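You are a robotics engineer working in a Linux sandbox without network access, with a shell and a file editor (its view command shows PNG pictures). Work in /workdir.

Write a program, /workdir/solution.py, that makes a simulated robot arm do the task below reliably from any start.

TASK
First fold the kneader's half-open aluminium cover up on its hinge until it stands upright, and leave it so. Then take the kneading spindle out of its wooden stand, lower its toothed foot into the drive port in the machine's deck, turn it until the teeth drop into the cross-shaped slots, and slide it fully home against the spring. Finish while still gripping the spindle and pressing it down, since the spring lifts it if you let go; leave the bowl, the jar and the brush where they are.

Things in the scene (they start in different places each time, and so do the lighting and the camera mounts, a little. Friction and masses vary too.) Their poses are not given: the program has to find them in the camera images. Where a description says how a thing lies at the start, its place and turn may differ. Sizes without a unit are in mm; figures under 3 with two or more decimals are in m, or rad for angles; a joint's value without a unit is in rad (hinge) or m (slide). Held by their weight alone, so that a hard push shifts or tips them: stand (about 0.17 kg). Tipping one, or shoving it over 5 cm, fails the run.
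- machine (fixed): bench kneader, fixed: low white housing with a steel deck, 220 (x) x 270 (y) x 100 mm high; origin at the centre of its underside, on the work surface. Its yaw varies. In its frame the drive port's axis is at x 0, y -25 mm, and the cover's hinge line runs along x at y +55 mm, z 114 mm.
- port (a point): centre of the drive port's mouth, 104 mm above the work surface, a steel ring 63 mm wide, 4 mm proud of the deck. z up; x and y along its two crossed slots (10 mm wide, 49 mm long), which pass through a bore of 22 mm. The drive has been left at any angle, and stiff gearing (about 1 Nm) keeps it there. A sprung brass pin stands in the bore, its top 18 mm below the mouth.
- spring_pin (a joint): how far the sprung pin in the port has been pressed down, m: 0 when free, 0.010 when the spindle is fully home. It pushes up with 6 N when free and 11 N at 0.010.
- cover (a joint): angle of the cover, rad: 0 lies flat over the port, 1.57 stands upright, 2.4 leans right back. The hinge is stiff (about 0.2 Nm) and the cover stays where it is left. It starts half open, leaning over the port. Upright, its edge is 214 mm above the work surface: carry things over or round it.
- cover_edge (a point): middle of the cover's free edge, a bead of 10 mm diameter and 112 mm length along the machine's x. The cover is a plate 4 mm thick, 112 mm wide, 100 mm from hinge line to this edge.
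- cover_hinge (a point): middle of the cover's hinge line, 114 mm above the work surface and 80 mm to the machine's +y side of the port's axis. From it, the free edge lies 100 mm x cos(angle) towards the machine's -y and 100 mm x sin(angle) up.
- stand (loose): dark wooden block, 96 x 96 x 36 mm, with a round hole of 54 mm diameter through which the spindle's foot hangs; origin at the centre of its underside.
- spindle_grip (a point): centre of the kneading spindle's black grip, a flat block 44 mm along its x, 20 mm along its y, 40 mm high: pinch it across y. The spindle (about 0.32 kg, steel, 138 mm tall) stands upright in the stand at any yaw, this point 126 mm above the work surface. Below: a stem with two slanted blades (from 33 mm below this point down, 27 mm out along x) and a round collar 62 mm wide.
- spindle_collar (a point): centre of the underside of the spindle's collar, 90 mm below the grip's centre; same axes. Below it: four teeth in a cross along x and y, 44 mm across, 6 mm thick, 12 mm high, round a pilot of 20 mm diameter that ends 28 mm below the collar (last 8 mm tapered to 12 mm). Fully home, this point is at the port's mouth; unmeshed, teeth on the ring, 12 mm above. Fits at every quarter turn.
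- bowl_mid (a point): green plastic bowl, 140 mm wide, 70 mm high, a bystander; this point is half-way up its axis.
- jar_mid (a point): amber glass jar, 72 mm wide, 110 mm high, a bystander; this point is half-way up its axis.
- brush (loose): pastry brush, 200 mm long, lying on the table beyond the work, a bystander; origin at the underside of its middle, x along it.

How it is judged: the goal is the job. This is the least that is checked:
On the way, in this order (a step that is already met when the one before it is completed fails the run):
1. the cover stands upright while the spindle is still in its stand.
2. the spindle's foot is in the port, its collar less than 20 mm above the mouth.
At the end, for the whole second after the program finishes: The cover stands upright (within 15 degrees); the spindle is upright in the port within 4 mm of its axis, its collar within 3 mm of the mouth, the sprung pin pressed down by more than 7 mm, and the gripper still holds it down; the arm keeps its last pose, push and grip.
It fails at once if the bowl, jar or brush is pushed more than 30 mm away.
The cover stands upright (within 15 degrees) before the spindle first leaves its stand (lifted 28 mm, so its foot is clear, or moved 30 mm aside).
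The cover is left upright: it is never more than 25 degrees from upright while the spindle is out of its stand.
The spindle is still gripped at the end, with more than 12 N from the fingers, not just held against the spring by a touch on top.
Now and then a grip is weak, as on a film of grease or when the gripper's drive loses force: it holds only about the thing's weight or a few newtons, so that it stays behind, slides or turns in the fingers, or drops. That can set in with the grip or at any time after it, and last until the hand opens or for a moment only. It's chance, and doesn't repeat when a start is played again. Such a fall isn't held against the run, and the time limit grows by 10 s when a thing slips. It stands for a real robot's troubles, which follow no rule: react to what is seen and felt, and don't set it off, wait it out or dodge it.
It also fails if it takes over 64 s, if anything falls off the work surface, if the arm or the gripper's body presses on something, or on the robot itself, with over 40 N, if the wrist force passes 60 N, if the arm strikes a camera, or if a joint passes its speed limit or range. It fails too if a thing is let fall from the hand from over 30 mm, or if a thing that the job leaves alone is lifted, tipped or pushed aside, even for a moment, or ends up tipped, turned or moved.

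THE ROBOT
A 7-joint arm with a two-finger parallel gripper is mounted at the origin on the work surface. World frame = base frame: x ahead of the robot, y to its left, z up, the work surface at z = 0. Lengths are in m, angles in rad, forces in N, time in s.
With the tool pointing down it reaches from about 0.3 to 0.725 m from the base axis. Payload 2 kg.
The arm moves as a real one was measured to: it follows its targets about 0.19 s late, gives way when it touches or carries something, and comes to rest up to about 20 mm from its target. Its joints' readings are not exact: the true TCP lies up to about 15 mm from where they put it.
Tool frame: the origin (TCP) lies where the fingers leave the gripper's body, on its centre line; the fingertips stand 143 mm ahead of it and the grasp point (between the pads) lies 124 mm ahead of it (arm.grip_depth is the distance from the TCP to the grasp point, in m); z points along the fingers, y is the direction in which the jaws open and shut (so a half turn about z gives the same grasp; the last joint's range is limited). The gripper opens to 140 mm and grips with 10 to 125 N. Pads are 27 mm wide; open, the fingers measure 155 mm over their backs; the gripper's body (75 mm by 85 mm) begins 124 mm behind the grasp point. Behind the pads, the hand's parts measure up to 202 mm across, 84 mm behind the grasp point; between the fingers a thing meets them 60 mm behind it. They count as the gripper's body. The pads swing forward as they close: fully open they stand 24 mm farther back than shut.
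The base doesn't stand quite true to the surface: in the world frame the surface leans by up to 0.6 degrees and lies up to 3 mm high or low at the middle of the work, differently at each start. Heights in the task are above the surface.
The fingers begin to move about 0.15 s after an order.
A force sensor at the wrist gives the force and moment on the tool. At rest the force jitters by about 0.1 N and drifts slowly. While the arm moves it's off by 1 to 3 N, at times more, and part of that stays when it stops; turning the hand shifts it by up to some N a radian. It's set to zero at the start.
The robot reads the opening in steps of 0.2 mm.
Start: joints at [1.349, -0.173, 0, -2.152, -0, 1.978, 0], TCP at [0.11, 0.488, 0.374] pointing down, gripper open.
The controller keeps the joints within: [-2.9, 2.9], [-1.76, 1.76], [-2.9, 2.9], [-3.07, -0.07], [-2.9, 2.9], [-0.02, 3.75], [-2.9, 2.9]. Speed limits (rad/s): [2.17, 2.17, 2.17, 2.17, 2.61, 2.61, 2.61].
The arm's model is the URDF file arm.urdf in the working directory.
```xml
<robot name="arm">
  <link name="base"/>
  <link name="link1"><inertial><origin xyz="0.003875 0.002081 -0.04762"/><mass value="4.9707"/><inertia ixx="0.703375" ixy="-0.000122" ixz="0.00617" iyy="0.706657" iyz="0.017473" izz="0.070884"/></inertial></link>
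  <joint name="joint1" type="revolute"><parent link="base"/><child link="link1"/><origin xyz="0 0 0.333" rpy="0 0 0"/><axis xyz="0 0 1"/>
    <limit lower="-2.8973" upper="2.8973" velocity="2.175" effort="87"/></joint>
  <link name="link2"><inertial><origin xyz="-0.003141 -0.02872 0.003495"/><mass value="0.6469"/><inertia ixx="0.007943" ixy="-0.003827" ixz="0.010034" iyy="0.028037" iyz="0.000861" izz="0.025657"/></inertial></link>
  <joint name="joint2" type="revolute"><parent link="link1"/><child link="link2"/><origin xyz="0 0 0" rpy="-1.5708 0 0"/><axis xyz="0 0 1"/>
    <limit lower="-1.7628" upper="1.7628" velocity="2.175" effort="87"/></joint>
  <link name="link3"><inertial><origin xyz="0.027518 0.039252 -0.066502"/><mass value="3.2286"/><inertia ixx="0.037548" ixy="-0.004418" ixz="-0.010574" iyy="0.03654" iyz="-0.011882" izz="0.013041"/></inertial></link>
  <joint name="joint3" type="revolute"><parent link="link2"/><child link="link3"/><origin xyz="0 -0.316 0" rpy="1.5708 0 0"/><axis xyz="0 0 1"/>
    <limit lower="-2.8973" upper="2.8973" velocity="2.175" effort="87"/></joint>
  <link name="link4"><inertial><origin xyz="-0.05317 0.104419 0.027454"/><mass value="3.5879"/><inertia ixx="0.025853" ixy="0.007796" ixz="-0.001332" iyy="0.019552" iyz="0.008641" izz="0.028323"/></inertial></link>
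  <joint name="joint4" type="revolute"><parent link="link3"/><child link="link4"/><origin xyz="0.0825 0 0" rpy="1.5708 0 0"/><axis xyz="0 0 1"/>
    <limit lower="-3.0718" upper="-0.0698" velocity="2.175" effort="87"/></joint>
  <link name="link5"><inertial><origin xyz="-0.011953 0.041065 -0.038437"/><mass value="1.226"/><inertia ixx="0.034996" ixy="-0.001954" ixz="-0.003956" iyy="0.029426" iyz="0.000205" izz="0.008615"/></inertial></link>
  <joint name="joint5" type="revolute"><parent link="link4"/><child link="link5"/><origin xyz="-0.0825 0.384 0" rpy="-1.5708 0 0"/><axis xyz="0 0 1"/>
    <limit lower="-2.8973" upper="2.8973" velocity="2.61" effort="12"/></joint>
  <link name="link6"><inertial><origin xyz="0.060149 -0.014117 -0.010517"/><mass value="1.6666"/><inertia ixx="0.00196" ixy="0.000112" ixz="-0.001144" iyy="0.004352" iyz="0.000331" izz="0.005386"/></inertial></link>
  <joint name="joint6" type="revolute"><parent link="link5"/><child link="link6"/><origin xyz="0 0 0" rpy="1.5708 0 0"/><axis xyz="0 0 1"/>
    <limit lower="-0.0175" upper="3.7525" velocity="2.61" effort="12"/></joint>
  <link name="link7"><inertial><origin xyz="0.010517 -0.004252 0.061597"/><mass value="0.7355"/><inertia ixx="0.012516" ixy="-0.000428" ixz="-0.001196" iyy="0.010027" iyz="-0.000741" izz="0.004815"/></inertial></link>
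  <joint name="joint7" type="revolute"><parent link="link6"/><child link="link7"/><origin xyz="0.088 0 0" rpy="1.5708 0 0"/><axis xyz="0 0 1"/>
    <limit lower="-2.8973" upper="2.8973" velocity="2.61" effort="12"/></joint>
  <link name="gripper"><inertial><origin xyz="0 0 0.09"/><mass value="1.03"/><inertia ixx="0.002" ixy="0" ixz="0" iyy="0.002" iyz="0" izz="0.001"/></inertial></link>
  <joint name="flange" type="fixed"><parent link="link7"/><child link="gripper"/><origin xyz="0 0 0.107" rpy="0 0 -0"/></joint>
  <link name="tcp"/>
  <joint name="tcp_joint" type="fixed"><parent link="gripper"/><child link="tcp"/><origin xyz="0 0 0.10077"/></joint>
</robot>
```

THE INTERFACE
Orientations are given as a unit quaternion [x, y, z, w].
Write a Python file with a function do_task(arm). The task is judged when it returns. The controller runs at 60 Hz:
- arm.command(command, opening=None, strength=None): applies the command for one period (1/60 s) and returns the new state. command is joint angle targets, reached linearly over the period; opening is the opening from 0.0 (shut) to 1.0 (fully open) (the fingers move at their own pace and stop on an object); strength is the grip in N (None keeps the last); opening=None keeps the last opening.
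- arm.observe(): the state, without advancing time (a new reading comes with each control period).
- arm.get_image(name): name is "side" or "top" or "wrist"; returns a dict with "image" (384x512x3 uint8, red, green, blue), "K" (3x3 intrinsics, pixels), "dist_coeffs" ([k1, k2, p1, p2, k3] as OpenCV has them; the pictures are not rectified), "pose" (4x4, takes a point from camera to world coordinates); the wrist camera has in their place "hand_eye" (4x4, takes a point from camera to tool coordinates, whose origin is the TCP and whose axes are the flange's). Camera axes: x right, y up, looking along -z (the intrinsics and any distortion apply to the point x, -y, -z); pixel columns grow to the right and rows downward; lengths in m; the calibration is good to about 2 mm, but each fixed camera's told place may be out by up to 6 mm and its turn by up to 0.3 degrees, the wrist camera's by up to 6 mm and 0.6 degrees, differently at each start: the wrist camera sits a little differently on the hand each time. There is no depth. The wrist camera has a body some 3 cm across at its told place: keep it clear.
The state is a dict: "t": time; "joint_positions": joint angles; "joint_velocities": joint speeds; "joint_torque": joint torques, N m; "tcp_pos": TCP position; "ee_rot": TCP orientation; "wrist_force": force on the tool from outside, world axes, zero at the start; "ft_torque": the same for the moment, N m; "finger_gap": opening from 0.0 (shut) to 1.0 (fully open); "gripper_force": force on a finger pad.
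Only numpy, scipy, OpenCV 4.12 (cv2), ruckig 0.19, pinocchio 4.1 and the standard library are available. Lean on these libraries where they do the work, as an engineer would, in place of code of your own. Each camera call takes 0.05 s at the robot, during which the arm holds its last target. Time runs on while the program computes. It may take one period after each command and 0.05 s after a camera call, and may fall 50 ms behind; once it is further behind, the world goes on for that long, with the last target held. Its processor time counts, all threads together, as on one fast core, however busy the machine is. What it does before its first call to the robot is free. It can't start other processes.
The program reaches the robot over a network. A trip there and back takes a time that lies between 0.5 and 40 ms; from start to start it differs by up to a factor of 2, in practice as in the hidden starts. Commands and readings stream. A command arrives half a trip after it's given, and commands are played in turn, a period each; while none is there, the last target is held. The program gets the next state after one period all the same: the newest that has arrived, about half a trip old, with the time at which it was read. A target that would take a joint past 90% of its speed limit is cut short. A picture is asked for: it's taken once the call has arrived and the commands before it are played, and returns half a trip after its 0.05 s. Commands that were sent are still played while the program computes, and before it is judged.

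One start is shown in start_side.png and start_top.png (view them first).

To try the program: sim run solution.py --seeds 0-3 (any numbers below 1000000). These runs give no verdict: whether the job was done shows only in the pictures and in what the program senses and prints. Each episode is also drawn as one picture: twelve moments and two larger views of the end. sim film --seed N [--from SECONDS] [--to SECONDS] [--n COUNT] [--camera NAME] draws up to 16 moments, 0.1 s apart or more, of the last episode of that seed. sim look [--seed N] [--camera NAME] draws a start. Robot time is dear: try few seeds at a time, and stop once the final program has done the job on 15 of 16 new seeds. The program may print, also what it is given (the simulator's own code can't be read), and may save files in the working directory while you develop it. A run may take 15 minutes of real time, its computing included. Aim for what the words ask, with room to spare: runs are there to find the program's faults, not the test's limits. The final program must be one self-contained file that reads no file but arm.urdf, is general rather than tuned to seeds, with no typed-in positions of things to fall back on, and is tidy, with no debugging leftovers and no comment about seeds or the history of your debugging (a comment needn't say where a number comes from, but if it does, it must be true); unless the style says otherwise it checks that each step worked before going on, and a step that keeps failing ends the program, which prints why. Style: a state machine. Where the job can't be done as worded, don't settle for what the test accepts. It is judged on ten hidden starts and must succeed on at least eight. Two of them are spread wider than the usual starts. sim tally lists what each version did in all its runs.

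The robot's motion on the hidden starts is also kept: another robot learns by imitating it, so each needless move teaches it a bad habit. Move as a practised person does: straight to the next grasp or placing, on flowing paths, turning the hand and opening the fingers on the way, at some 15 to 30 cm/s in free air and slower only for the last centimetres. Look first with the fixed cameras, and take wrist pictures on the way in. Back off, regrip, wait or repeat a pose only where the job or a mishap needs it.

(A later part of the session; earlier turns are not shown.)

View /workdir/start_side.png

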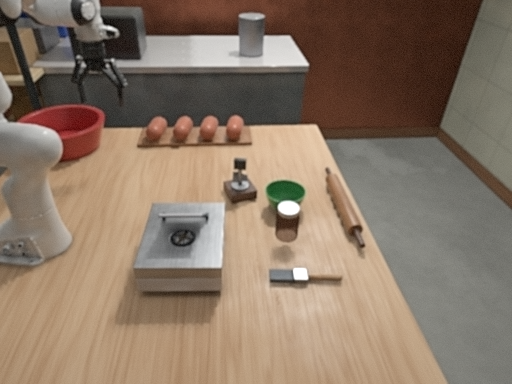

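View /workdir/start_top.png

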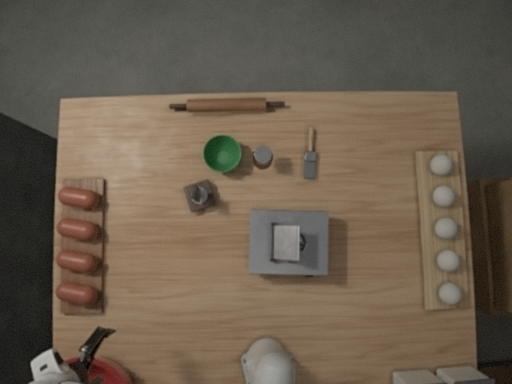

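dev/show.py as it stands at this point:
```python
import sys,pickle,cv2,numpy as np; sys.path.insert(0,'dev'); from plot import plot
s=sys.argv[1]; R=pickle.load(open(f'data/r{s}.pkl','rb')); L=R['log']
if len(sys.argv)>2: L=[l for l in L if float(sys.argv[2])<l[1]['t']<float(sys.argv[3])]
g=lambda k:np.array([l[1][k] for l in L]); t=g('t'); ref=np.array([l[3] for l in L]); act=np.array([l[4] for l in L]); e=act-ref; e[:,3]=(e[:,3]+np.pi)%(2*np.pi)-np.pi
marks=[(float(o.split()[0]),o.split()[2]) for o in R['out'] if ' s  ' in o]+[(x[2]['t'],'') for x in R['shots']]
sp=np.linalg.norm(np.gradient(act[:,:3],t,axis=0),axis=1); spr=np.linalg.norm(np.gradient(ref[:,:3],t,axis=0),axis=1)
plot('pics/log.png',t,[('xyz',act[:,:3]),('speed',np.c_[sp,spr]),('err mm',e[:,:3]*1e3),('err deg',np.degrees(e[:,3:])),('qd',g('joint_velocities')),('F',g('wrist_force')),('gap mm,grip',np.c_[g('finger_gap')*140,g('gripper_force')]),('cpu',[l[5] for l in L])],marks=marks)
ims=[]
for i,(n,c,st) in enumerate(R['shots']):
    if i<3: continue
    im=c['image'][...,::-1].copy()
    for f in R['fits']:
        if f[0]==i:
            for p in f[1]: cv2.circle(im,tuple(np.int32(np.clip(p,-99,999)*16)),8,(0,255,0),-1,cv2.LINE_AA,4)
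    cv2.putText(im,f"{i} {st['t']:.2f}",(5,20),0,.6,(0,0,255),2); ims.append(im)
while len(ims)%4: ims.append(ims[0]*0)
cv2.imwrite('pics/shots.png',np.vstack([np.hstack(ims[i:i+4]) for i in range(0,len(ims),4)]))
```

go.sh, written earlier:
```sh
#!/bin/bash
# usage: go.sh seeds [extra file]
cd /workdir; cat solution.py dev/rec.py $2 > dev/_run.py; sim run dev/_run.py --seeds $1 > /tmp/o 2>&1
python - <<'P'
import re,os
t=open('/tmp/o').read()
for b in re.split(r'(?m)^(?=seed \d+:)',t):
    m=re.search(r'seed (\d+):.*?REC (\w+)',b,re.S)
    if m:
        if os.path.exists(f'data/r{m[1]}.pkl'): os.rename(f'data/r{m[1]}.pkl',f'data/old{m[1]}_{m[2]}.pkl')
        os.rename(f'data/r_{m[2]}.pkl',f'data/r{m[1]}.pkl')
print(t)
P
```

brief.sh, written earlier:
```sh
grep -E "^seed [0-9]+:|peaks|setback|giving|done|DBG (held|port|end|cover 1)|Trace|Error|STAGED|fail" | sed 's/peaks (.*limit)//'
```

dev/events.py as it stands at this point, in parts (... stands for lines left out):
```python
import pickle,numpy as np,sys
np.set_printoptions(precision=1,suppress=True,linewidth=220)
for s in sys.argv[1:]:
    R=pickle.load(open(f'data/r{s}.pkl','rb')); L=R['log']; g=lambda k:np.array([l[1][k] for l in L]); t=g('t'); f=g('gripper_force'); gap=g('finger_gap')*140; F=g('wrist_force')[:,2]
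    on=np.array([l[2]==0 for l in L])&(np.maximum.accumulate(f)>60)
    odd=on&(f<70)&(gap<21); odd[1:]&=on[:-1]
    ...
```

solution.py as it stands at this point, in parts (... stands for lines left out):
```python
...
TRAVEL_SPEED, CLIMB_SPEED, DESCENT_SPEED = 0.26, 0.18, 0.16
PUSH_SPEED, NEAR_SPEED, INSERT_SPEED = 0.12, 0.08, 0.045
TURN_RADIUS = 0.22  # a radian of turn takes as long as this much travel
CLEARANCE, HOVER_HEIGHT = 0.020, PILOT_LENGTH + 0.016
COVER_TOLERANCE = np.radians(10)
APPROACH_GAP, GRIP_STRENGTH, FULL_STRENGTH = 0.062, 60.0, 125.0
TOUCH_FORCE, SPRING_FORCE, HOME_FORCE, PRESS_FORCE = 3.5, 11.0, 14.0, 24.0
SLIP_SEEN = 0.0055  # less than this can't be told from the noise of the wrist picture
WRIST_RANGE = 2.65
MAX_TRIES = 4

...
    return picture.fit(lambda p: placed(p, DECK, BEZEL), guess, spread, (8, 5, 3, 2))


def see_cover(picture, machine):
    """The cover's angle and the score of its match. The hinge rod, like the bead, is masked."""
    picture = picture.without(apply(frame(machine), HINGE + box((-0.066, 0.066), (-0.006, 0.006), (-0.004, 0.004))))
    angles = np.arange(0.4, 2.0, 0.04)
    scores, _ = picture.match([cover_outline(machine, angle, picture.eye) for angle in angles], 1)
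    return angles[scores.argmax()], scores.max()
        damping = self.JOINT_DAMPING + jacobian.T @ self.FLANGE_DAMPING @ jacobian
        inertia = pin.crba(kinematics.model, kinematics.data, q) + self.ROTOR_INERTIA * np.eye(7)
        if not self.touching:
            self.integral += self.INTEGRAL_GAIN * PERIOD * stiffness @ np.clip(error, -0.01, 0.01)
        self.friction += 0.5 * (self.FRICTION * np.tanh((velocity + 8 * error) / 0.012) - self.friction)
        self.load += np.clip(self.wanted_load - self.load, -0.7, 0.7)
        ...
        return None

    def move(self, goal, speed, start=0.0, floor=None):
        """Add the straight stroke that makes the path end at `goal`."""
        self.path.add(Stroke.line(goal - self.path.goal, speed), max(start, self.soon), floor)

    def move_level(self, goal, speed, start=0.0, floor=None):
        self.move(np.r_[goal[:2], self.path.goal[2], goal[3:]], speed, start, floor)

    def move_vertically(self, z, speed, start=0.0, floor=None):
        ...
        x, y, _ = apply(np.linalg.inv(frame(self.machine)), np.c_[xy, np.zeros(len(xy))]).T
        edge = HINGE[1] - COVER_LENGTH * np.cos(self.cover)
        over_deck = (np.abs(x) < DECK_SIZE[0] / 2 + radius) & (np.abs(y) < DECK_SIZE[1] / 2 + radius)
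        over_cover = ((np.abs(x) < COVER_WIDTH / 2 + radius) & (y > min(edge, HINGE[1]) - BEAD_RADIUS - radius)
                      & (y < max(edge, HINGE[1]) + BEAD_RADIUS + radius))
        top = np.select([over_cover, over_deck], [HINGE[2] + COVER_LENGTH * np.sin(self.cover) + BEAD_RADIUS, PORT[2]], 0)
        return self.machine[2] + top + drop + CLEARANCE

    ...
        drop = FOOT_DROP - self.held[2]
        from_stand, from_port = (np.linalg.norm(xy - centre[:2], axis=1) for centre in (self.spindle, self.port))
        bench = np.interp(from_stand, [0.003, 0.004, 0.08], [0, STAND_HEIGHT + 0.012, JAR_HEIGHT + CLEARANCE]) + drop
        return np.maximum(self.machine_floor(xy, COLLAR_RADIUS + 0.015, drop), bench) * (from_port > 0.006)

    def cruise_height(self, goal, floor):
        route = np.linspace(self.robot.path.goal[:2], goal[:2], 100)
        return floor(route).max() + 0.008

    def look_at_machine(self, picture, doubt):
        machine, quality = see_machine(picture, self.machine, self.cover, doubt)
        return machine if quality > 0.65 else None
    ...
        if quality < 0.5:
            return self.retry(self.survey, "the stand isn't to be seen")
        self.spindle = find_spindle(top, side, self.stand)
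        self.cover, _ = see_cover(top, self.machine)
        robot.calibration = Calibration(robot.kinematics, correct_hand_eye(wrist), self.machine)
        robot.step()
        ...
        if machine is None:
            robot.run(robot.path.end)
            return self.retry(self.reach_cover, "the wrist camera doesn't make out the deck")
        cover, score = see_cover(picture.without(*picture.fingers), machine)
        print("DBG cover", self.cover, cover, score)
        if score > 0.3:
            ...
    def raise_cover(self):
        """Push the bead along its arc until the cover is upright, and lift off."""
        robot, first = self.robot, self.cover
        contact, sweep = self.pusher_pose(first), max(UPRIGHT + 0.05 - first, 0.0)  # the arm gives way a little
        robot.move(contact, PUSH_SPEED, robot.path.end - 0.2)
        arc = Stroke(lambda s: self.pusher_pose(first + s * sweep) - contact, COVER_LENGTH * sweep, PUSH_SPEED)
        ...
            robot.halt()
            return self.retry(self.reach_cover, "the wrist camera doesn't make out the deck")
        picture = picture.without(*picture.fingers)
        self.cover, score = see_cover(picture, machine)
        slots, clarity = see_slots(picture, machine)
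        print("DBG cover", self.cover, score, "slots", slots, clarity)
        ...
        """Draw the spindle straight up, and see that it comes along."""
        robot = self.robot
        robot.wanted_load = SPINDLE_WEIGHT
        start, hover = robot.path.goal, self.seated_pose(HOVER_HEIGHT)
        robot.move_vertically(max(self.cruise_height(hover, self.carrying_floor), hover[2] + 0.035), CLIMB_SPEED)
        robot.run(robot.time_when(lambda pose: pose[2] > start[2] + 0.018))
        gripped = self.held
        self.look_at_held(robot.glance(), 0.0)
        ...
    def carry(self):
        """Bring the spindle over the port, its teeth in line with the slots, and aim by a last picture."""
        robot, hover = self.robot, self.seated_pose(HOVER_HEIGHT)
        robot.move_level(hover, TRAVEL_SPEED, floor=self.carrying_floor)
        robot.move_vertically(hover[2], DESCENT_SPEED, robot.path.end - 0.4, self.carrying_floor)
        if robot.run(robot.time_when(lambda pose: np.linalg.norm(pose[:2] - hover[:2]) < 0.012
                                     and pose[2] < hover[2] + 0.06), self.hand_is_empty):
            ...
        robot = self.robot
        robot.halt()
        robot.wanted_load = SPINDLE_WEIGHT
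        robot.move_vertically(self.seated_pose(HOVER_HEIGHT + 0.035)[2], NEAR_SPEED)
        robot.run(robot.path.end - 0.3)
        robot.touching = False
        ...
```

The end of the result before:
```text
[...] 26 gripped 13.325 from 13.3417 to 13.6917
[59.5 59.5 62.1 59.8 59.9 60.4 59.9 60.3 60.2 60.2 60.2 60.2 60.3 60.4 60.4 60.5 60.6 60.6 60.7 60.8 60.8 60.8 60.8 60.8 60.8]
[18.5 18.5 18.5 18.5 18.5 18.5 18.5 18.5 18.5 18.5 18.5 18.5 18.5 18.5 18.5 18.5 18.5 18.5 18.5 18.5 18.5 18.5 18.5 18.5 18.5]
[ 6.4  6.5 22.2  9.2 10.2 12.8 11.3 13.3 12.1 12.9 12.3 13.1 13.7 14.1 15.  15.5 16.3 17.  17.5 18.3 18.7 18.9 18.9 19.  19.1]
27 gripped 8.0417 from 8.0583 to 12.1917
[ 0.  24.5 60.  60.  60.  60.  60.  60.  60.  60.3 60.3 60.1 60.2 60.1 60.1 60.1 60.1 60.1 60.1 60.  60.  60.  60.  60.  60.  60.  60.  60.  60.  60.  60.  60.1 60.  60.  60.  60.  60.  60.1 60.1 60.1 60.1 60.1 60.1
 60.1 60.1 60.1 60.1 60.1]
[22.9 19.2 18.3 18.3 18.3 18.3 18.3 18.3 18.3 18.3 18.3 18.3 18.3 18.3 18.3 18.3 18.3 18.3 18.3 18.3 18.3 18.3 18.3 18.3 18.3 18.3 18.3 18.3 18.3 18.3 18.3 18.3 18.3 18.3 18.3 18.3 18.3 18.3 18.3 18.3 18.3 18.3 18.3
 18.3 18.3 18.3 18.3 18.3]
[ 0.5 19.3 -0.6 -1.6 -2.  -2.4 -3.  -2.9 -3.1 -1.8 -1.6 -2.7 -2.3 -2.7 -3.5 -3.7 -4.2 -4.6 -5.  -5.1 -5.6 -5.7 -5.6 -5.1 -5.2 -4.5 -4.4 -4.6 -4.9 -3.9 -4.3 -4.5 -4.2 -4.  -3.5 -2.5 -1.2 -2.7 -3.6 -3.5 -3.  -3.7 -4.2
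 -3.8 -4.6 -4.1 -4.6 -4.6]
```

```bash
cd /workdir; sed -i 's/>60/>45/g; s/f<70/f<54/' dev/events.py; python dev/events.py $(seq 16 27); python - <<'E'
import pickle
for s in (16,20): print('\n'.join(pickle.load(open(f'data/r{s}.pkl','rb'))['out'][:22]))
E
python dev/show.py 20; cp pics/shots.png pics/z2.png; python dev/show.py 16 12.5 19
```

View /workdir/pics/log.png

View /workdir/pics/z2.png

```text
 0.00 s  survey
 0.36 s  reach_cover
DBG cover 0.8799999999999998 0.9599999999999997 0.47823349634806317
 4.24 s  raise_cover
 5.99 s  check_cover
DBG cover 1.5199999999999996 0.26165231068929035 slots 0.19198621771937624 0.9117543118535066
DBG cal [-0.9 10.4  1.6 -9.   6.6 -4.7 13.1  0.5  1.   0.1  0.3 -0.5  0.3  0.4 -0.1 -0.9]
 6.32 s  reach_spindle
DBG spindle [417.8 209.8   2.  583.8] [ 418.1  210.5  127.1 2667.9   -6.5    8.7] 0.75 0.88
DBG spindle [417.9 211.4   1.9 578.9] [ 419.   212.1  127.  2688.   -14.4   13.9] 0.76 0.92
 9.81 s  grip
DBG grip 0.018312000000000002 60.728434324264526 [  0.3   0.    2.3   0.  -15.2   0. ]
10.19 s  lift
DBG held [  0.9   1.    3.   -0.  -11.1   0.6] 1.0 1.2
10.75 s  carry
DBG held [ 1.2  1.1  2.4 -0.  -5.9  0.8] 0.76 0.7
DBG port [-0.9629 -0.3705  1.2576]
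14.01 s  insert
15.12 s  setback: the pilot missed the bore
15.12 s  back_off
DBG held [ 1.2  1.1  2.5 -0.  -5.7  0.7] 0.8 0.7
16.62 s  carry
 0.00 s  survey
 0.29 s  reach_cover
DBG cover 1.8799999999999994 1.7199999999999993 0.18491852283477783
 3.33 s  raise_cover
 4.85 s  check_cover
DBG cover 0.5599999999999999 0.47174549102783203 slots 0.9250245035569946 0.6245863621503432
DBG cal [ 0.7  7.9  2.7 -8.1  5.2 -1.2 23.2  0.9  0.7 -0.5 -0.3 -0.8  0.5  0.4  0.4 -0.1]
 5.18 s  setback: the cover isn't upright yet
 5.18 s  reach_cover
DBG cover 0.5599999999999999 0.5599999999999999 0.48208661874135333
 5.32 s  raise_cover
 7.72 s  check_cover
DBG cover 1.5199999999999996 0.290522038936615 slots 0.9424777960769379 0.9490807336600434
DBG cal [ 0.3  8.   4.1 -7.6  5.8 -3.6 23.4  0.9  1.3 -0.2 -1.1 -0.1  0.3  0.2 -0.2 -0.9]
 8.01 s  reach_spindle
DBG spindle [473.7 104.8  -1.3 430.3] [ 471.1  104.5  124.8 -182.1  -18.9   -1.4] 0.71 0.76
DBG spindle [472.2 103.7  -0.6 437.6] [ 470.2  105.   124.9 -167.2  -24.8  -17.1] 0.77 0.95
10.71 s  grip
DBG grip 0.018530000000000005 60.43709635734558 [ -0.4  -0.    1.8   0.  -23.6  -0. ]
11.07 s  lift
DBG held [ -0.7  -0.9   0.3  -0.  -16.   -0.6] 1.0 2.1
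11.62 s  carry
```

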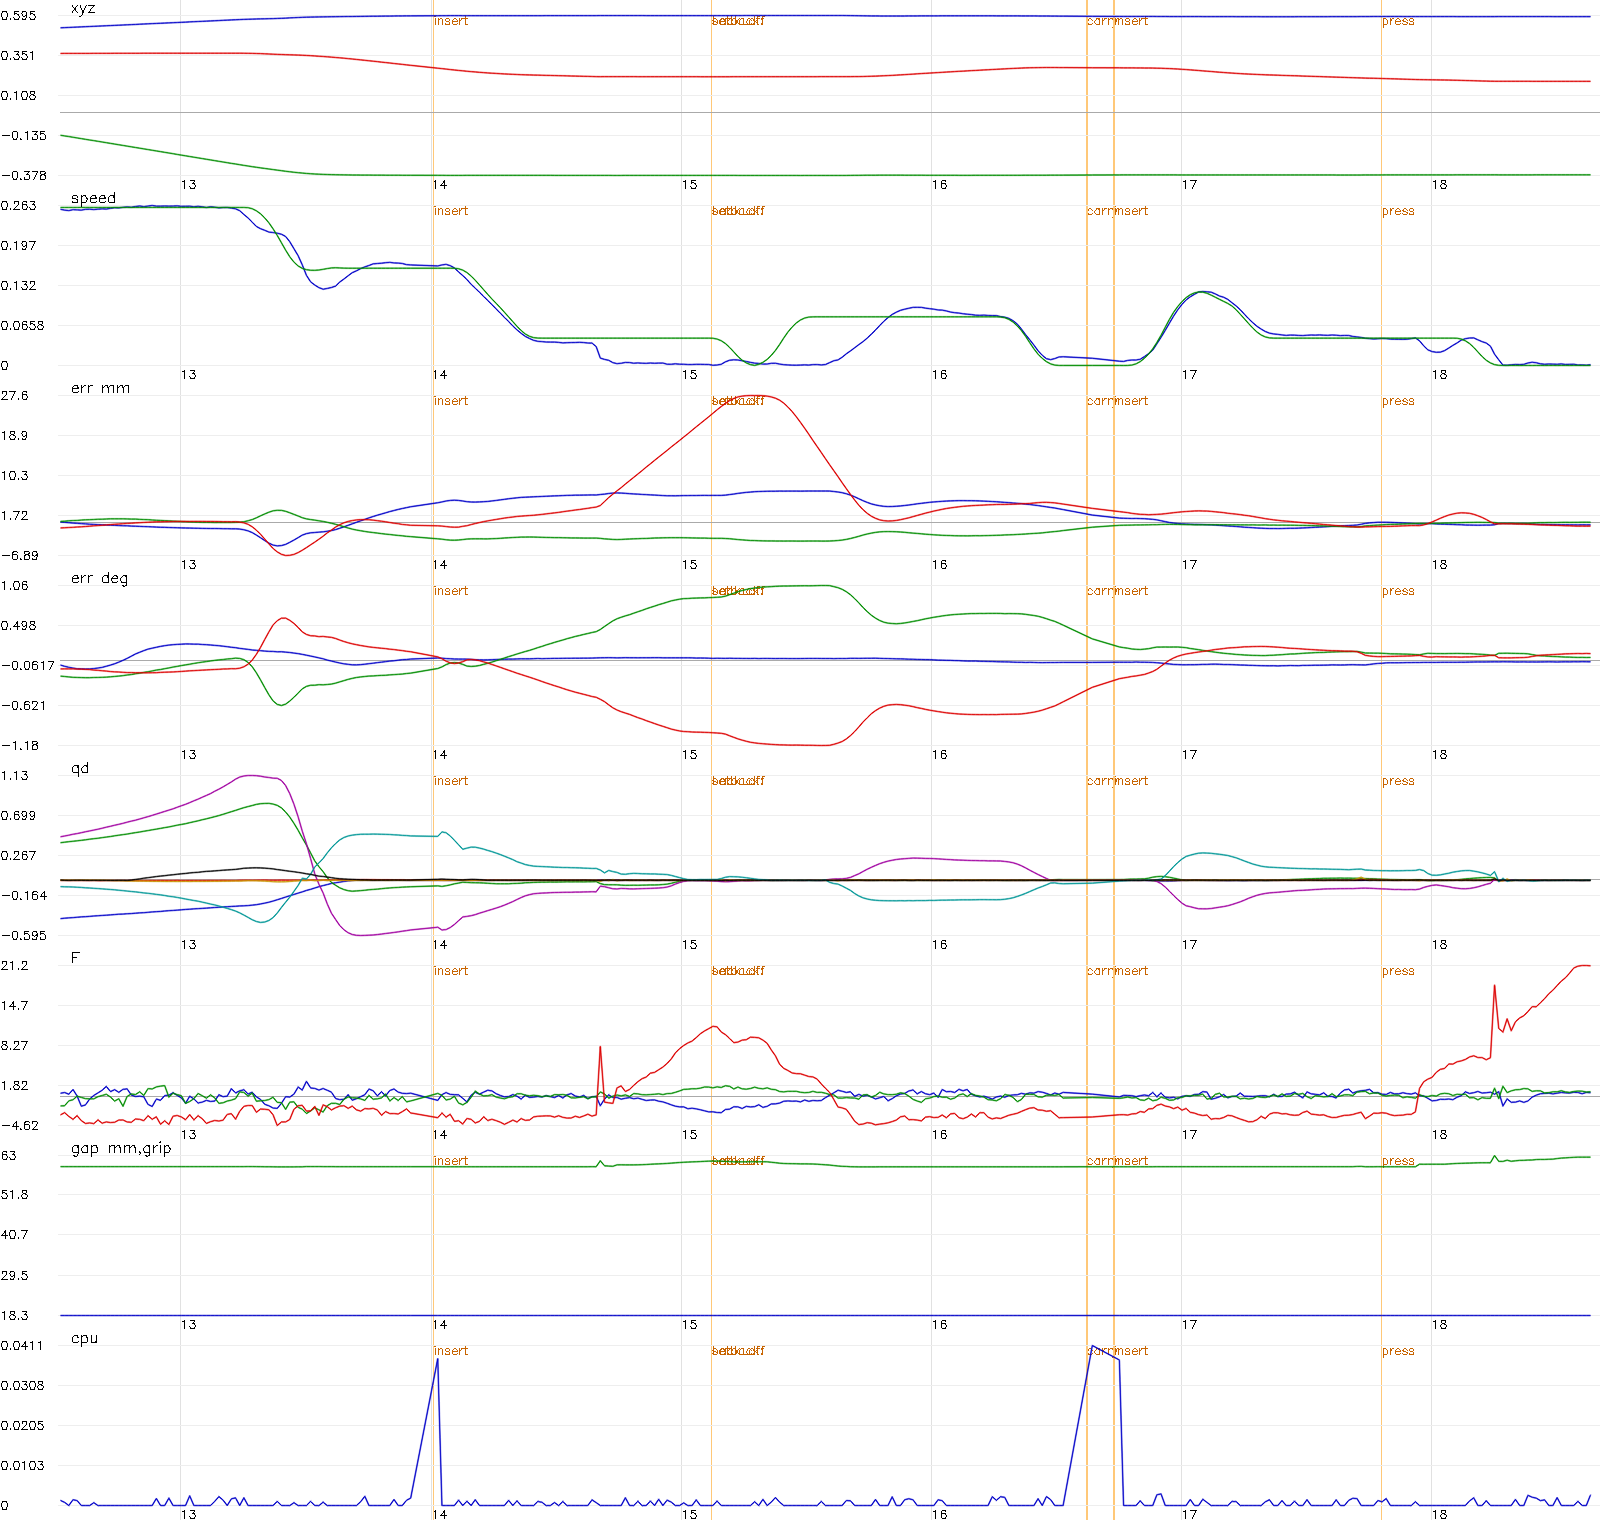

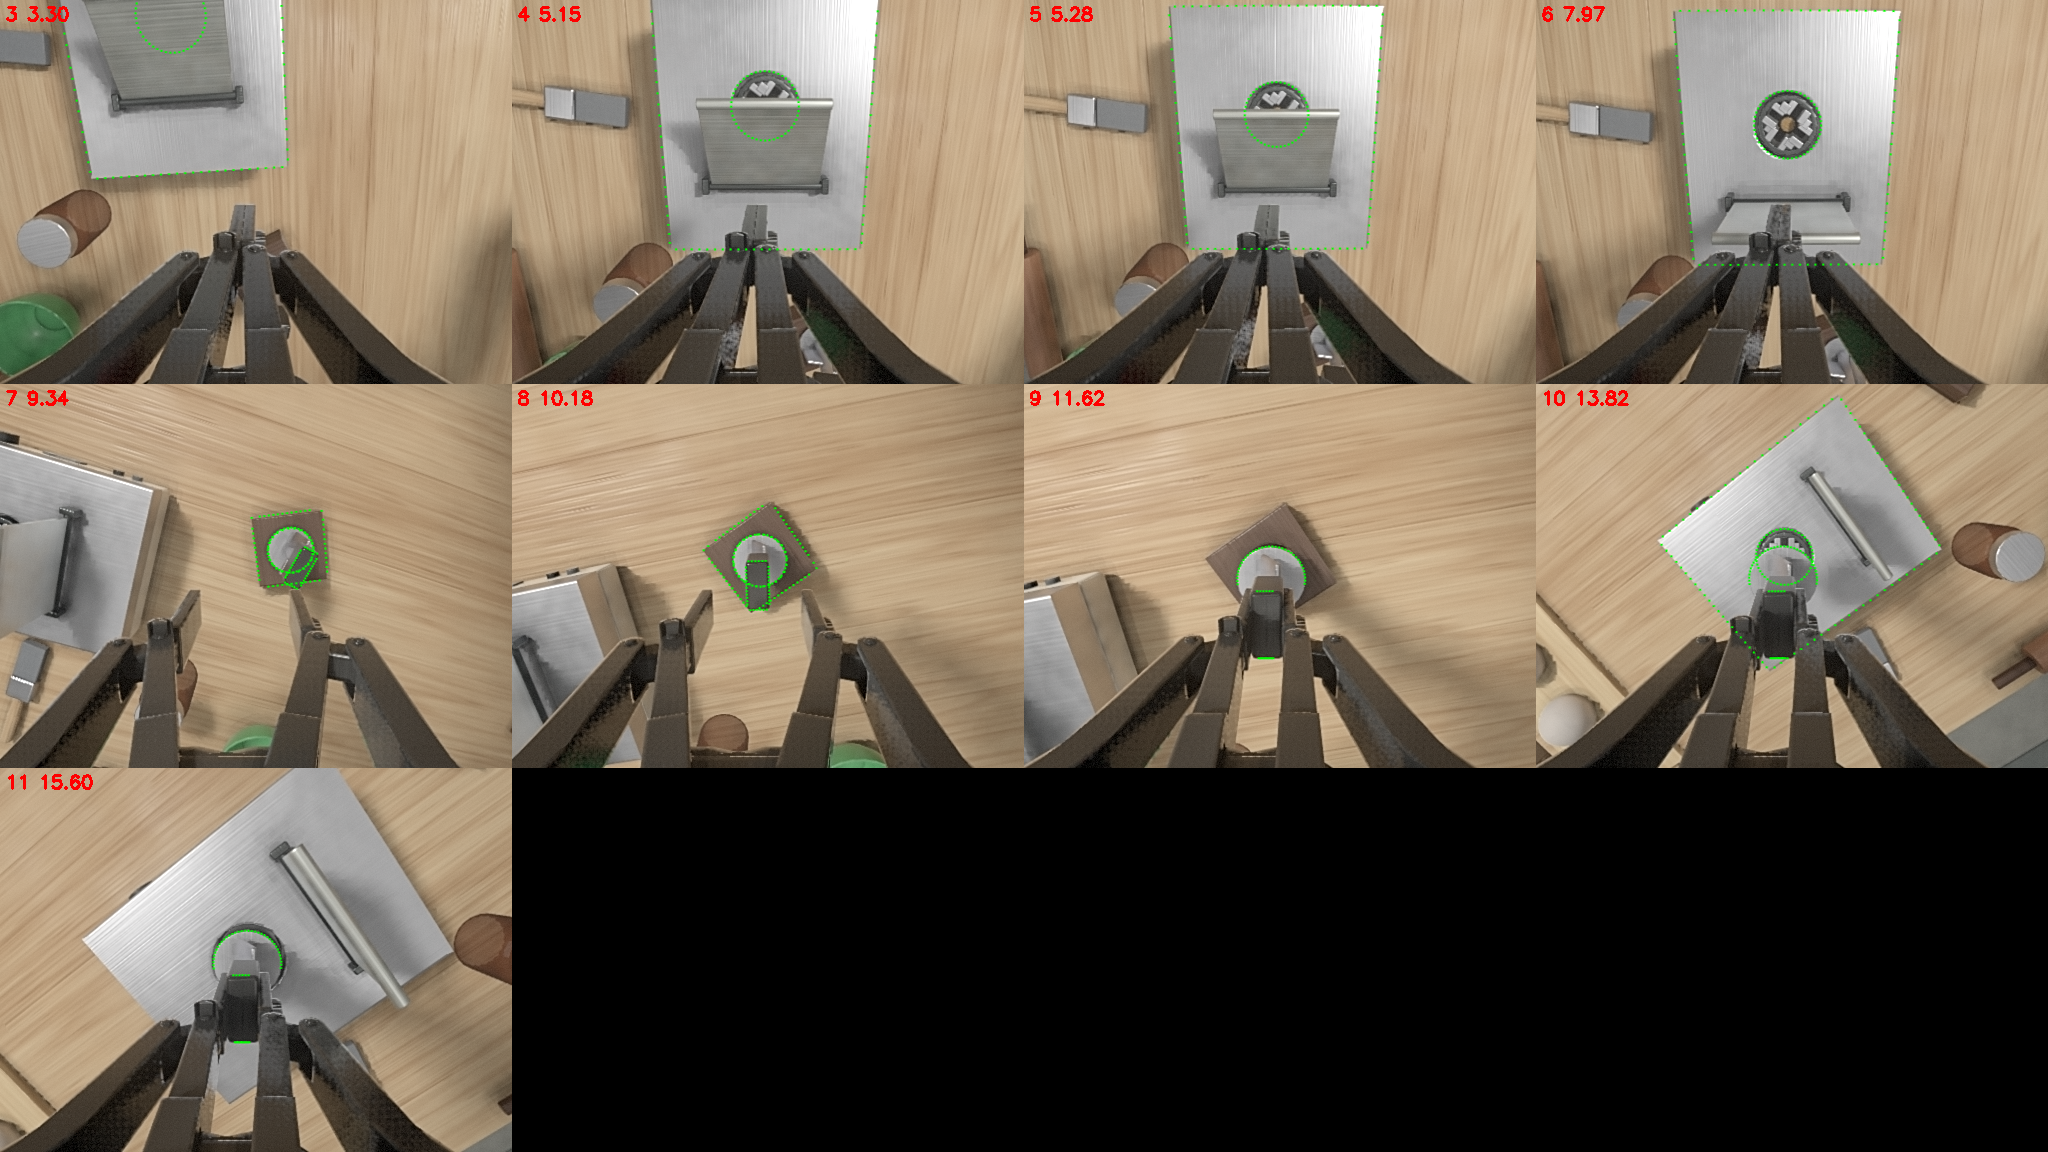

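```bash
cd /workdir; python - <<'E'
s=open('solution.py').read()
def rep(a,b,n=1):
    global s
    assert s.count(a)>=1,a
    s=s.replace(a,b)
def between(a,b,new):
    global s
    i=s.index(a); j=s.index(b,i); s=s[:i]+new+s[j:]
rep("stiffness @ np.clip(error, -0.01, 0.01)","stiffness @ error / max(np.abs(error).max() / 0.02, 1)")
rep('''def see_cover(picture, machine):
    """The cover's angle and the score of its match. The hinge rod, like the bead, is masked."""''','''def see_cover(picture, machine, most):
    """The cover's angle, up to `most`, and its match's score. The hinge rod, which resembles the bead, is masked."""''')
rep("np.arange(0.4, 2.0, 0.04)","np.arange(0.3, most, 0.04)")
rep("see_cover(top, self.machine)","see_cover(top, self.machine, 1.3)")
rep("see_cover(picture.without(*picture.fingers), machine)","see_cover(picture.without(*picture.fingers), machine, max(self.cover + 0.3, 1.3))")
rep("see_cover(picture, machine)\n","see_cover(picture, machine, 2.0)\n")
rep("UPRIGHT + 0.05 - first","UPRIGHT + 0.07 - first")
rep('''        over_cover = ((np.abs(x) < COVER_WIDTH / 2 + radius) & (y > min(edge, HINGE[1]) - BEAD_RADIUS - radius)
                      & (y < max(edge, HINGE[1]) + BEAD_RADIUS + radius))
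''','''        over_cover = np.hypot(np.maximum(np.abs(x) - COVER_WIDTH / 2, 0),
                              y - np.clip(y, *sorted([edge, HINGE[1]]))) < BEAD_RADIUS + radius
''')
rep("COLLAR_RADIUS + 0.015, drop","COLLAR_RADIUS + CLEARANCE, drop")
between("    def cruise_height","    def look_at_machine",'''    def way_round(self, goal):
        """The nearest point beside `goal` that the spindle can reach in a straight line, level and past the cover."""
        start, across = self.robot.path.goal, frame(self.machine)[:2, 0]
        for offset in sorted(np.arange(-0.25, 0.251, 0.01), key=abs):
            point = goal[:2] + offset * across
            clear = self.carrying_floor(np.linspace(start[:2], point, 100)).max() < start[2]
            if clear and MIN_REACH < np.linalg.norm(point) < max(MAX_REACH, np.linalg.norm(goal[:2]) + 0.001):
                return np.r_[point, goal[2:]]
        raise GiveUp("there is no clear way to the port")

''')
rep("WRIST_RANGE = 2.65","MIN_REACH, MAX_REACH, WRIST_RANGE = 0.30, 0.69, 2.65")
rep('''        start, hover = robot.path.goal, self.seated_pose(HOVER_HEIGHT)
        robot.move_vertically(max(self.cruise_height(hover, self.carrying_floor), hover[2] + 0.035), CLIMB_SPEED)
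''','''        start = robot.path.goal
        robot.move_vertically(self.seated_pose(CARRY_HEIGHT)[2], CLIMB_SPEED)
''')
rep("CLEARANCE, HOVER_HEIGHT = 0.020, PILOT_LENGTH + 0.016","CLEARANCE = 0.020\nCARRY_HEIGHT, HOVER_HEIGHT = PILOT_LENGTH + 0.050, PILOT_LENGTH + 0.016  # of the collar above the port")
rep("HOVER_HEIGHT + 0.035","CARRY_HEIGHT")
rep('''        robot.move_level(hover, TRAVEL_SPEED, floor=self.carrying_floor)
''','''        robot.move_level(self.way_round(hover), TRAVEL_SPEED, floor=self.carrying_floor)
        robot.move_level(hover, CLIMB_SPEED, robot.path.end - 0.6, self.carrying_floor)
''')
rep('''        """Add the straight stroke that makes the path end at `goal`."""
        self.path.add(Stroke.line(goal - self.path.goal, speed), max(start, self.soon), floor)
''','''        """Add the straight stroke that makes the path end at `goal`."""
        delta = goal - self.path.goal
        if np.abs(delta).max() > 1e-5:
            self.path.add(Stroke.line(delta, speed), max(start, self.soon), floor)
''')
open('solution.py','w').write(s)
E
cat > dev/pivot.py <<'E'
_g=Job.grasp_pose
Job.grasp_pose=lambda s:_g(s)+[0,0,.026,0,0,0]
_X={}
def tamper(job,q,o,st): return q,_X.get('o',o),_X.get('st',st)
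def _lift(s):
    r=s.robot; r.wanted_load=3.1
    r.move_vertically(.30,.18); r.run(r.path.end)
    r.move(r.path.goal+[0,0,0,0,1.1,0],.2); r.run(r.path.end+.3)
    def rep(tag):
        R=frame(r.hand)[:3,:3]; print('EXP',tag,round(r.now,2),round(r.gap*1e3,2),round(r.state['gripper_force'],1),'My',round(r.state['ft_torque']@R[:,1],3),r.force(5))
    rep('60'); r.glance()
    for st in (30,18,10):
        _X['st']=st; r.run(r.now+.6); rep(st)
    r.glance()
    for g in np.arange(.0185,.0215,.0002):
        _X['o']=g/.14; r.run(r.now+.4); rep(round(g*1e3,1))
        if int(round(g*1e4))%4==1: r.glance()
Job.lift=_lift
E
dev/go.sh 17 dev/pivot.py | grep -E "EXP|seed|Err"; python dev/show.py 17; dev/go.sh 16,20 | bash dev/brief.sh
```

View /workdir/pics/shots.png

```text
seed 17: ran (23.97 s, 0.07 s of it while the program computed)
    EXP 60 13.82 16.35 61.6 My -2.957 [-0.2994 -0.6077 -3.3542]
    EXP 30 14.53 16.35 61.6 My -2.972 [-0.2392 -0.5403 -3.3689]
    EXP 18 15.12 16.35 61.6 My -2.956 [-0.1441 -0.4373 -3.358 ]
    EXP 10 15.72 16.35 61.6 My -2.964 [-0.2732 -0.4488 -3.4802]
    EXP 18.5 16.22 18.75 22.7 My -2.966 [-0.35   -0.4246 -3.1081]
    EXP 18.7 16.72 18.97 19.7 My -2.974 [-0.2994 -0.3793 -3.0552]
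    EXP 18.9 17.12 18.97 16.7 My -2.967 [-0.283  -0.345  -3.0839]
    EXP 19.1 17.61 19.18 13.6 My -2.965 [-0.3928 -0.2883 -3.0912]
    EXP 19.3 18.01 19.4 10.6 My -2.974 [-0.3931 -0.2597 -3.0594]
    EXP 19.5 18.51 19.62 7.5 My -2.963 [-0.1847 -0.704  -2.9595]
    EXP 19.7 18.91 19.84 4.6 My -2.822 [-0.4504 -0.3062 -2.7225]
    EXP 19.9 19.41 19.84 0.0 My -1.959 [-0.5205 -0.2235 -0.2361]
    EXP 20.1 19.81 20.06 0.0 My -1.968 [-0.2046 -0.4679 -0.5606]
    EXP 20.3 20.3 20.27 0.0 My -1.953 [-0.3874 -0.4953 -0.4518]
    EXP 20.5 20.7 20.49 0.0 My -1.945 [-0.327  -0.2974 -0.3173]
    EXP 20.7 21.2 20.71 0.0 My -1.953 [-0.204  -0.2223 -0.0305]
    EXP 20.9 21.6 20.93 0.0 My -1.956 [-0.088  -0.1632 -0.1131]
    EXP 21.1 22.09 21.15 0.0 My -1.96 [-0.1212 -0.2292 -0.1966]
    EXP 21.3 22.49 21.36 0.0 My -1.961 [-0.1997 -0.2152 -0.1424]
seed 17 drawn, picture: /workdir/pics/film_47_17.png
seed 16: ran (16.96 s, 0.12 s of it while the program computed)
  : {'wrist_N': 20.07, 'joint_speed': 0.54}
    DBG cover 1.4999999999999993 0.26993680000305176 slots 0.19198621771937624 0.9046127772200094
    DBG held [  0.7   0.9   2.9  -0.  -13.    0.6] 1.0 1.1
    DBG held [ 0.9  1.2  2.4 -0.  -8.   0.8] 0.74 0.7
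    DBG port [-0.9705 -0.2218  0.6946]
    DBG held [  1.1   1.1   2.2   0.  -14.1   0.6] 0.98 0.9
    DBG end 0.00014393850431093647 0.009790872288753569 [ 1.0684 -0.711  22.9991] 0.018312000000000002 62.501338720321655
    15.57 s  done: the cover is upright and the spindle is held home
seed 20: ran (15.21 s, 0.1 s of it while the program computed)
  : {'wrist_N': 21.1, 'joint_speed': 0.64}
    DBG cover 1.5799999999999994 0.30938740571339923 slots 0.9599310885968813 0.9525822516290674
    DBG held [ -0.8  -0.7  -0.6  -0.  -17.9  -0.5] 1.0 2.8
    DBG held [ -0.7  -0.6  -0.8  -0.  -13.6  -0.5] 0.76 0.5
    DBG port [ 0.3687 -2.1118 -0.5249]
    DBG held [ -0.6  -0.8  -0.8  -0.  -16.6  -0.6] 1.0 0.2
    DBG end -0.001311952092542798 0.007441493698895338 [-1.9784  1.9276 24.2094] 0.018312000000000002 62.433425188064575
    13.90 s  done: the cover is upright and the spindle is held home
```

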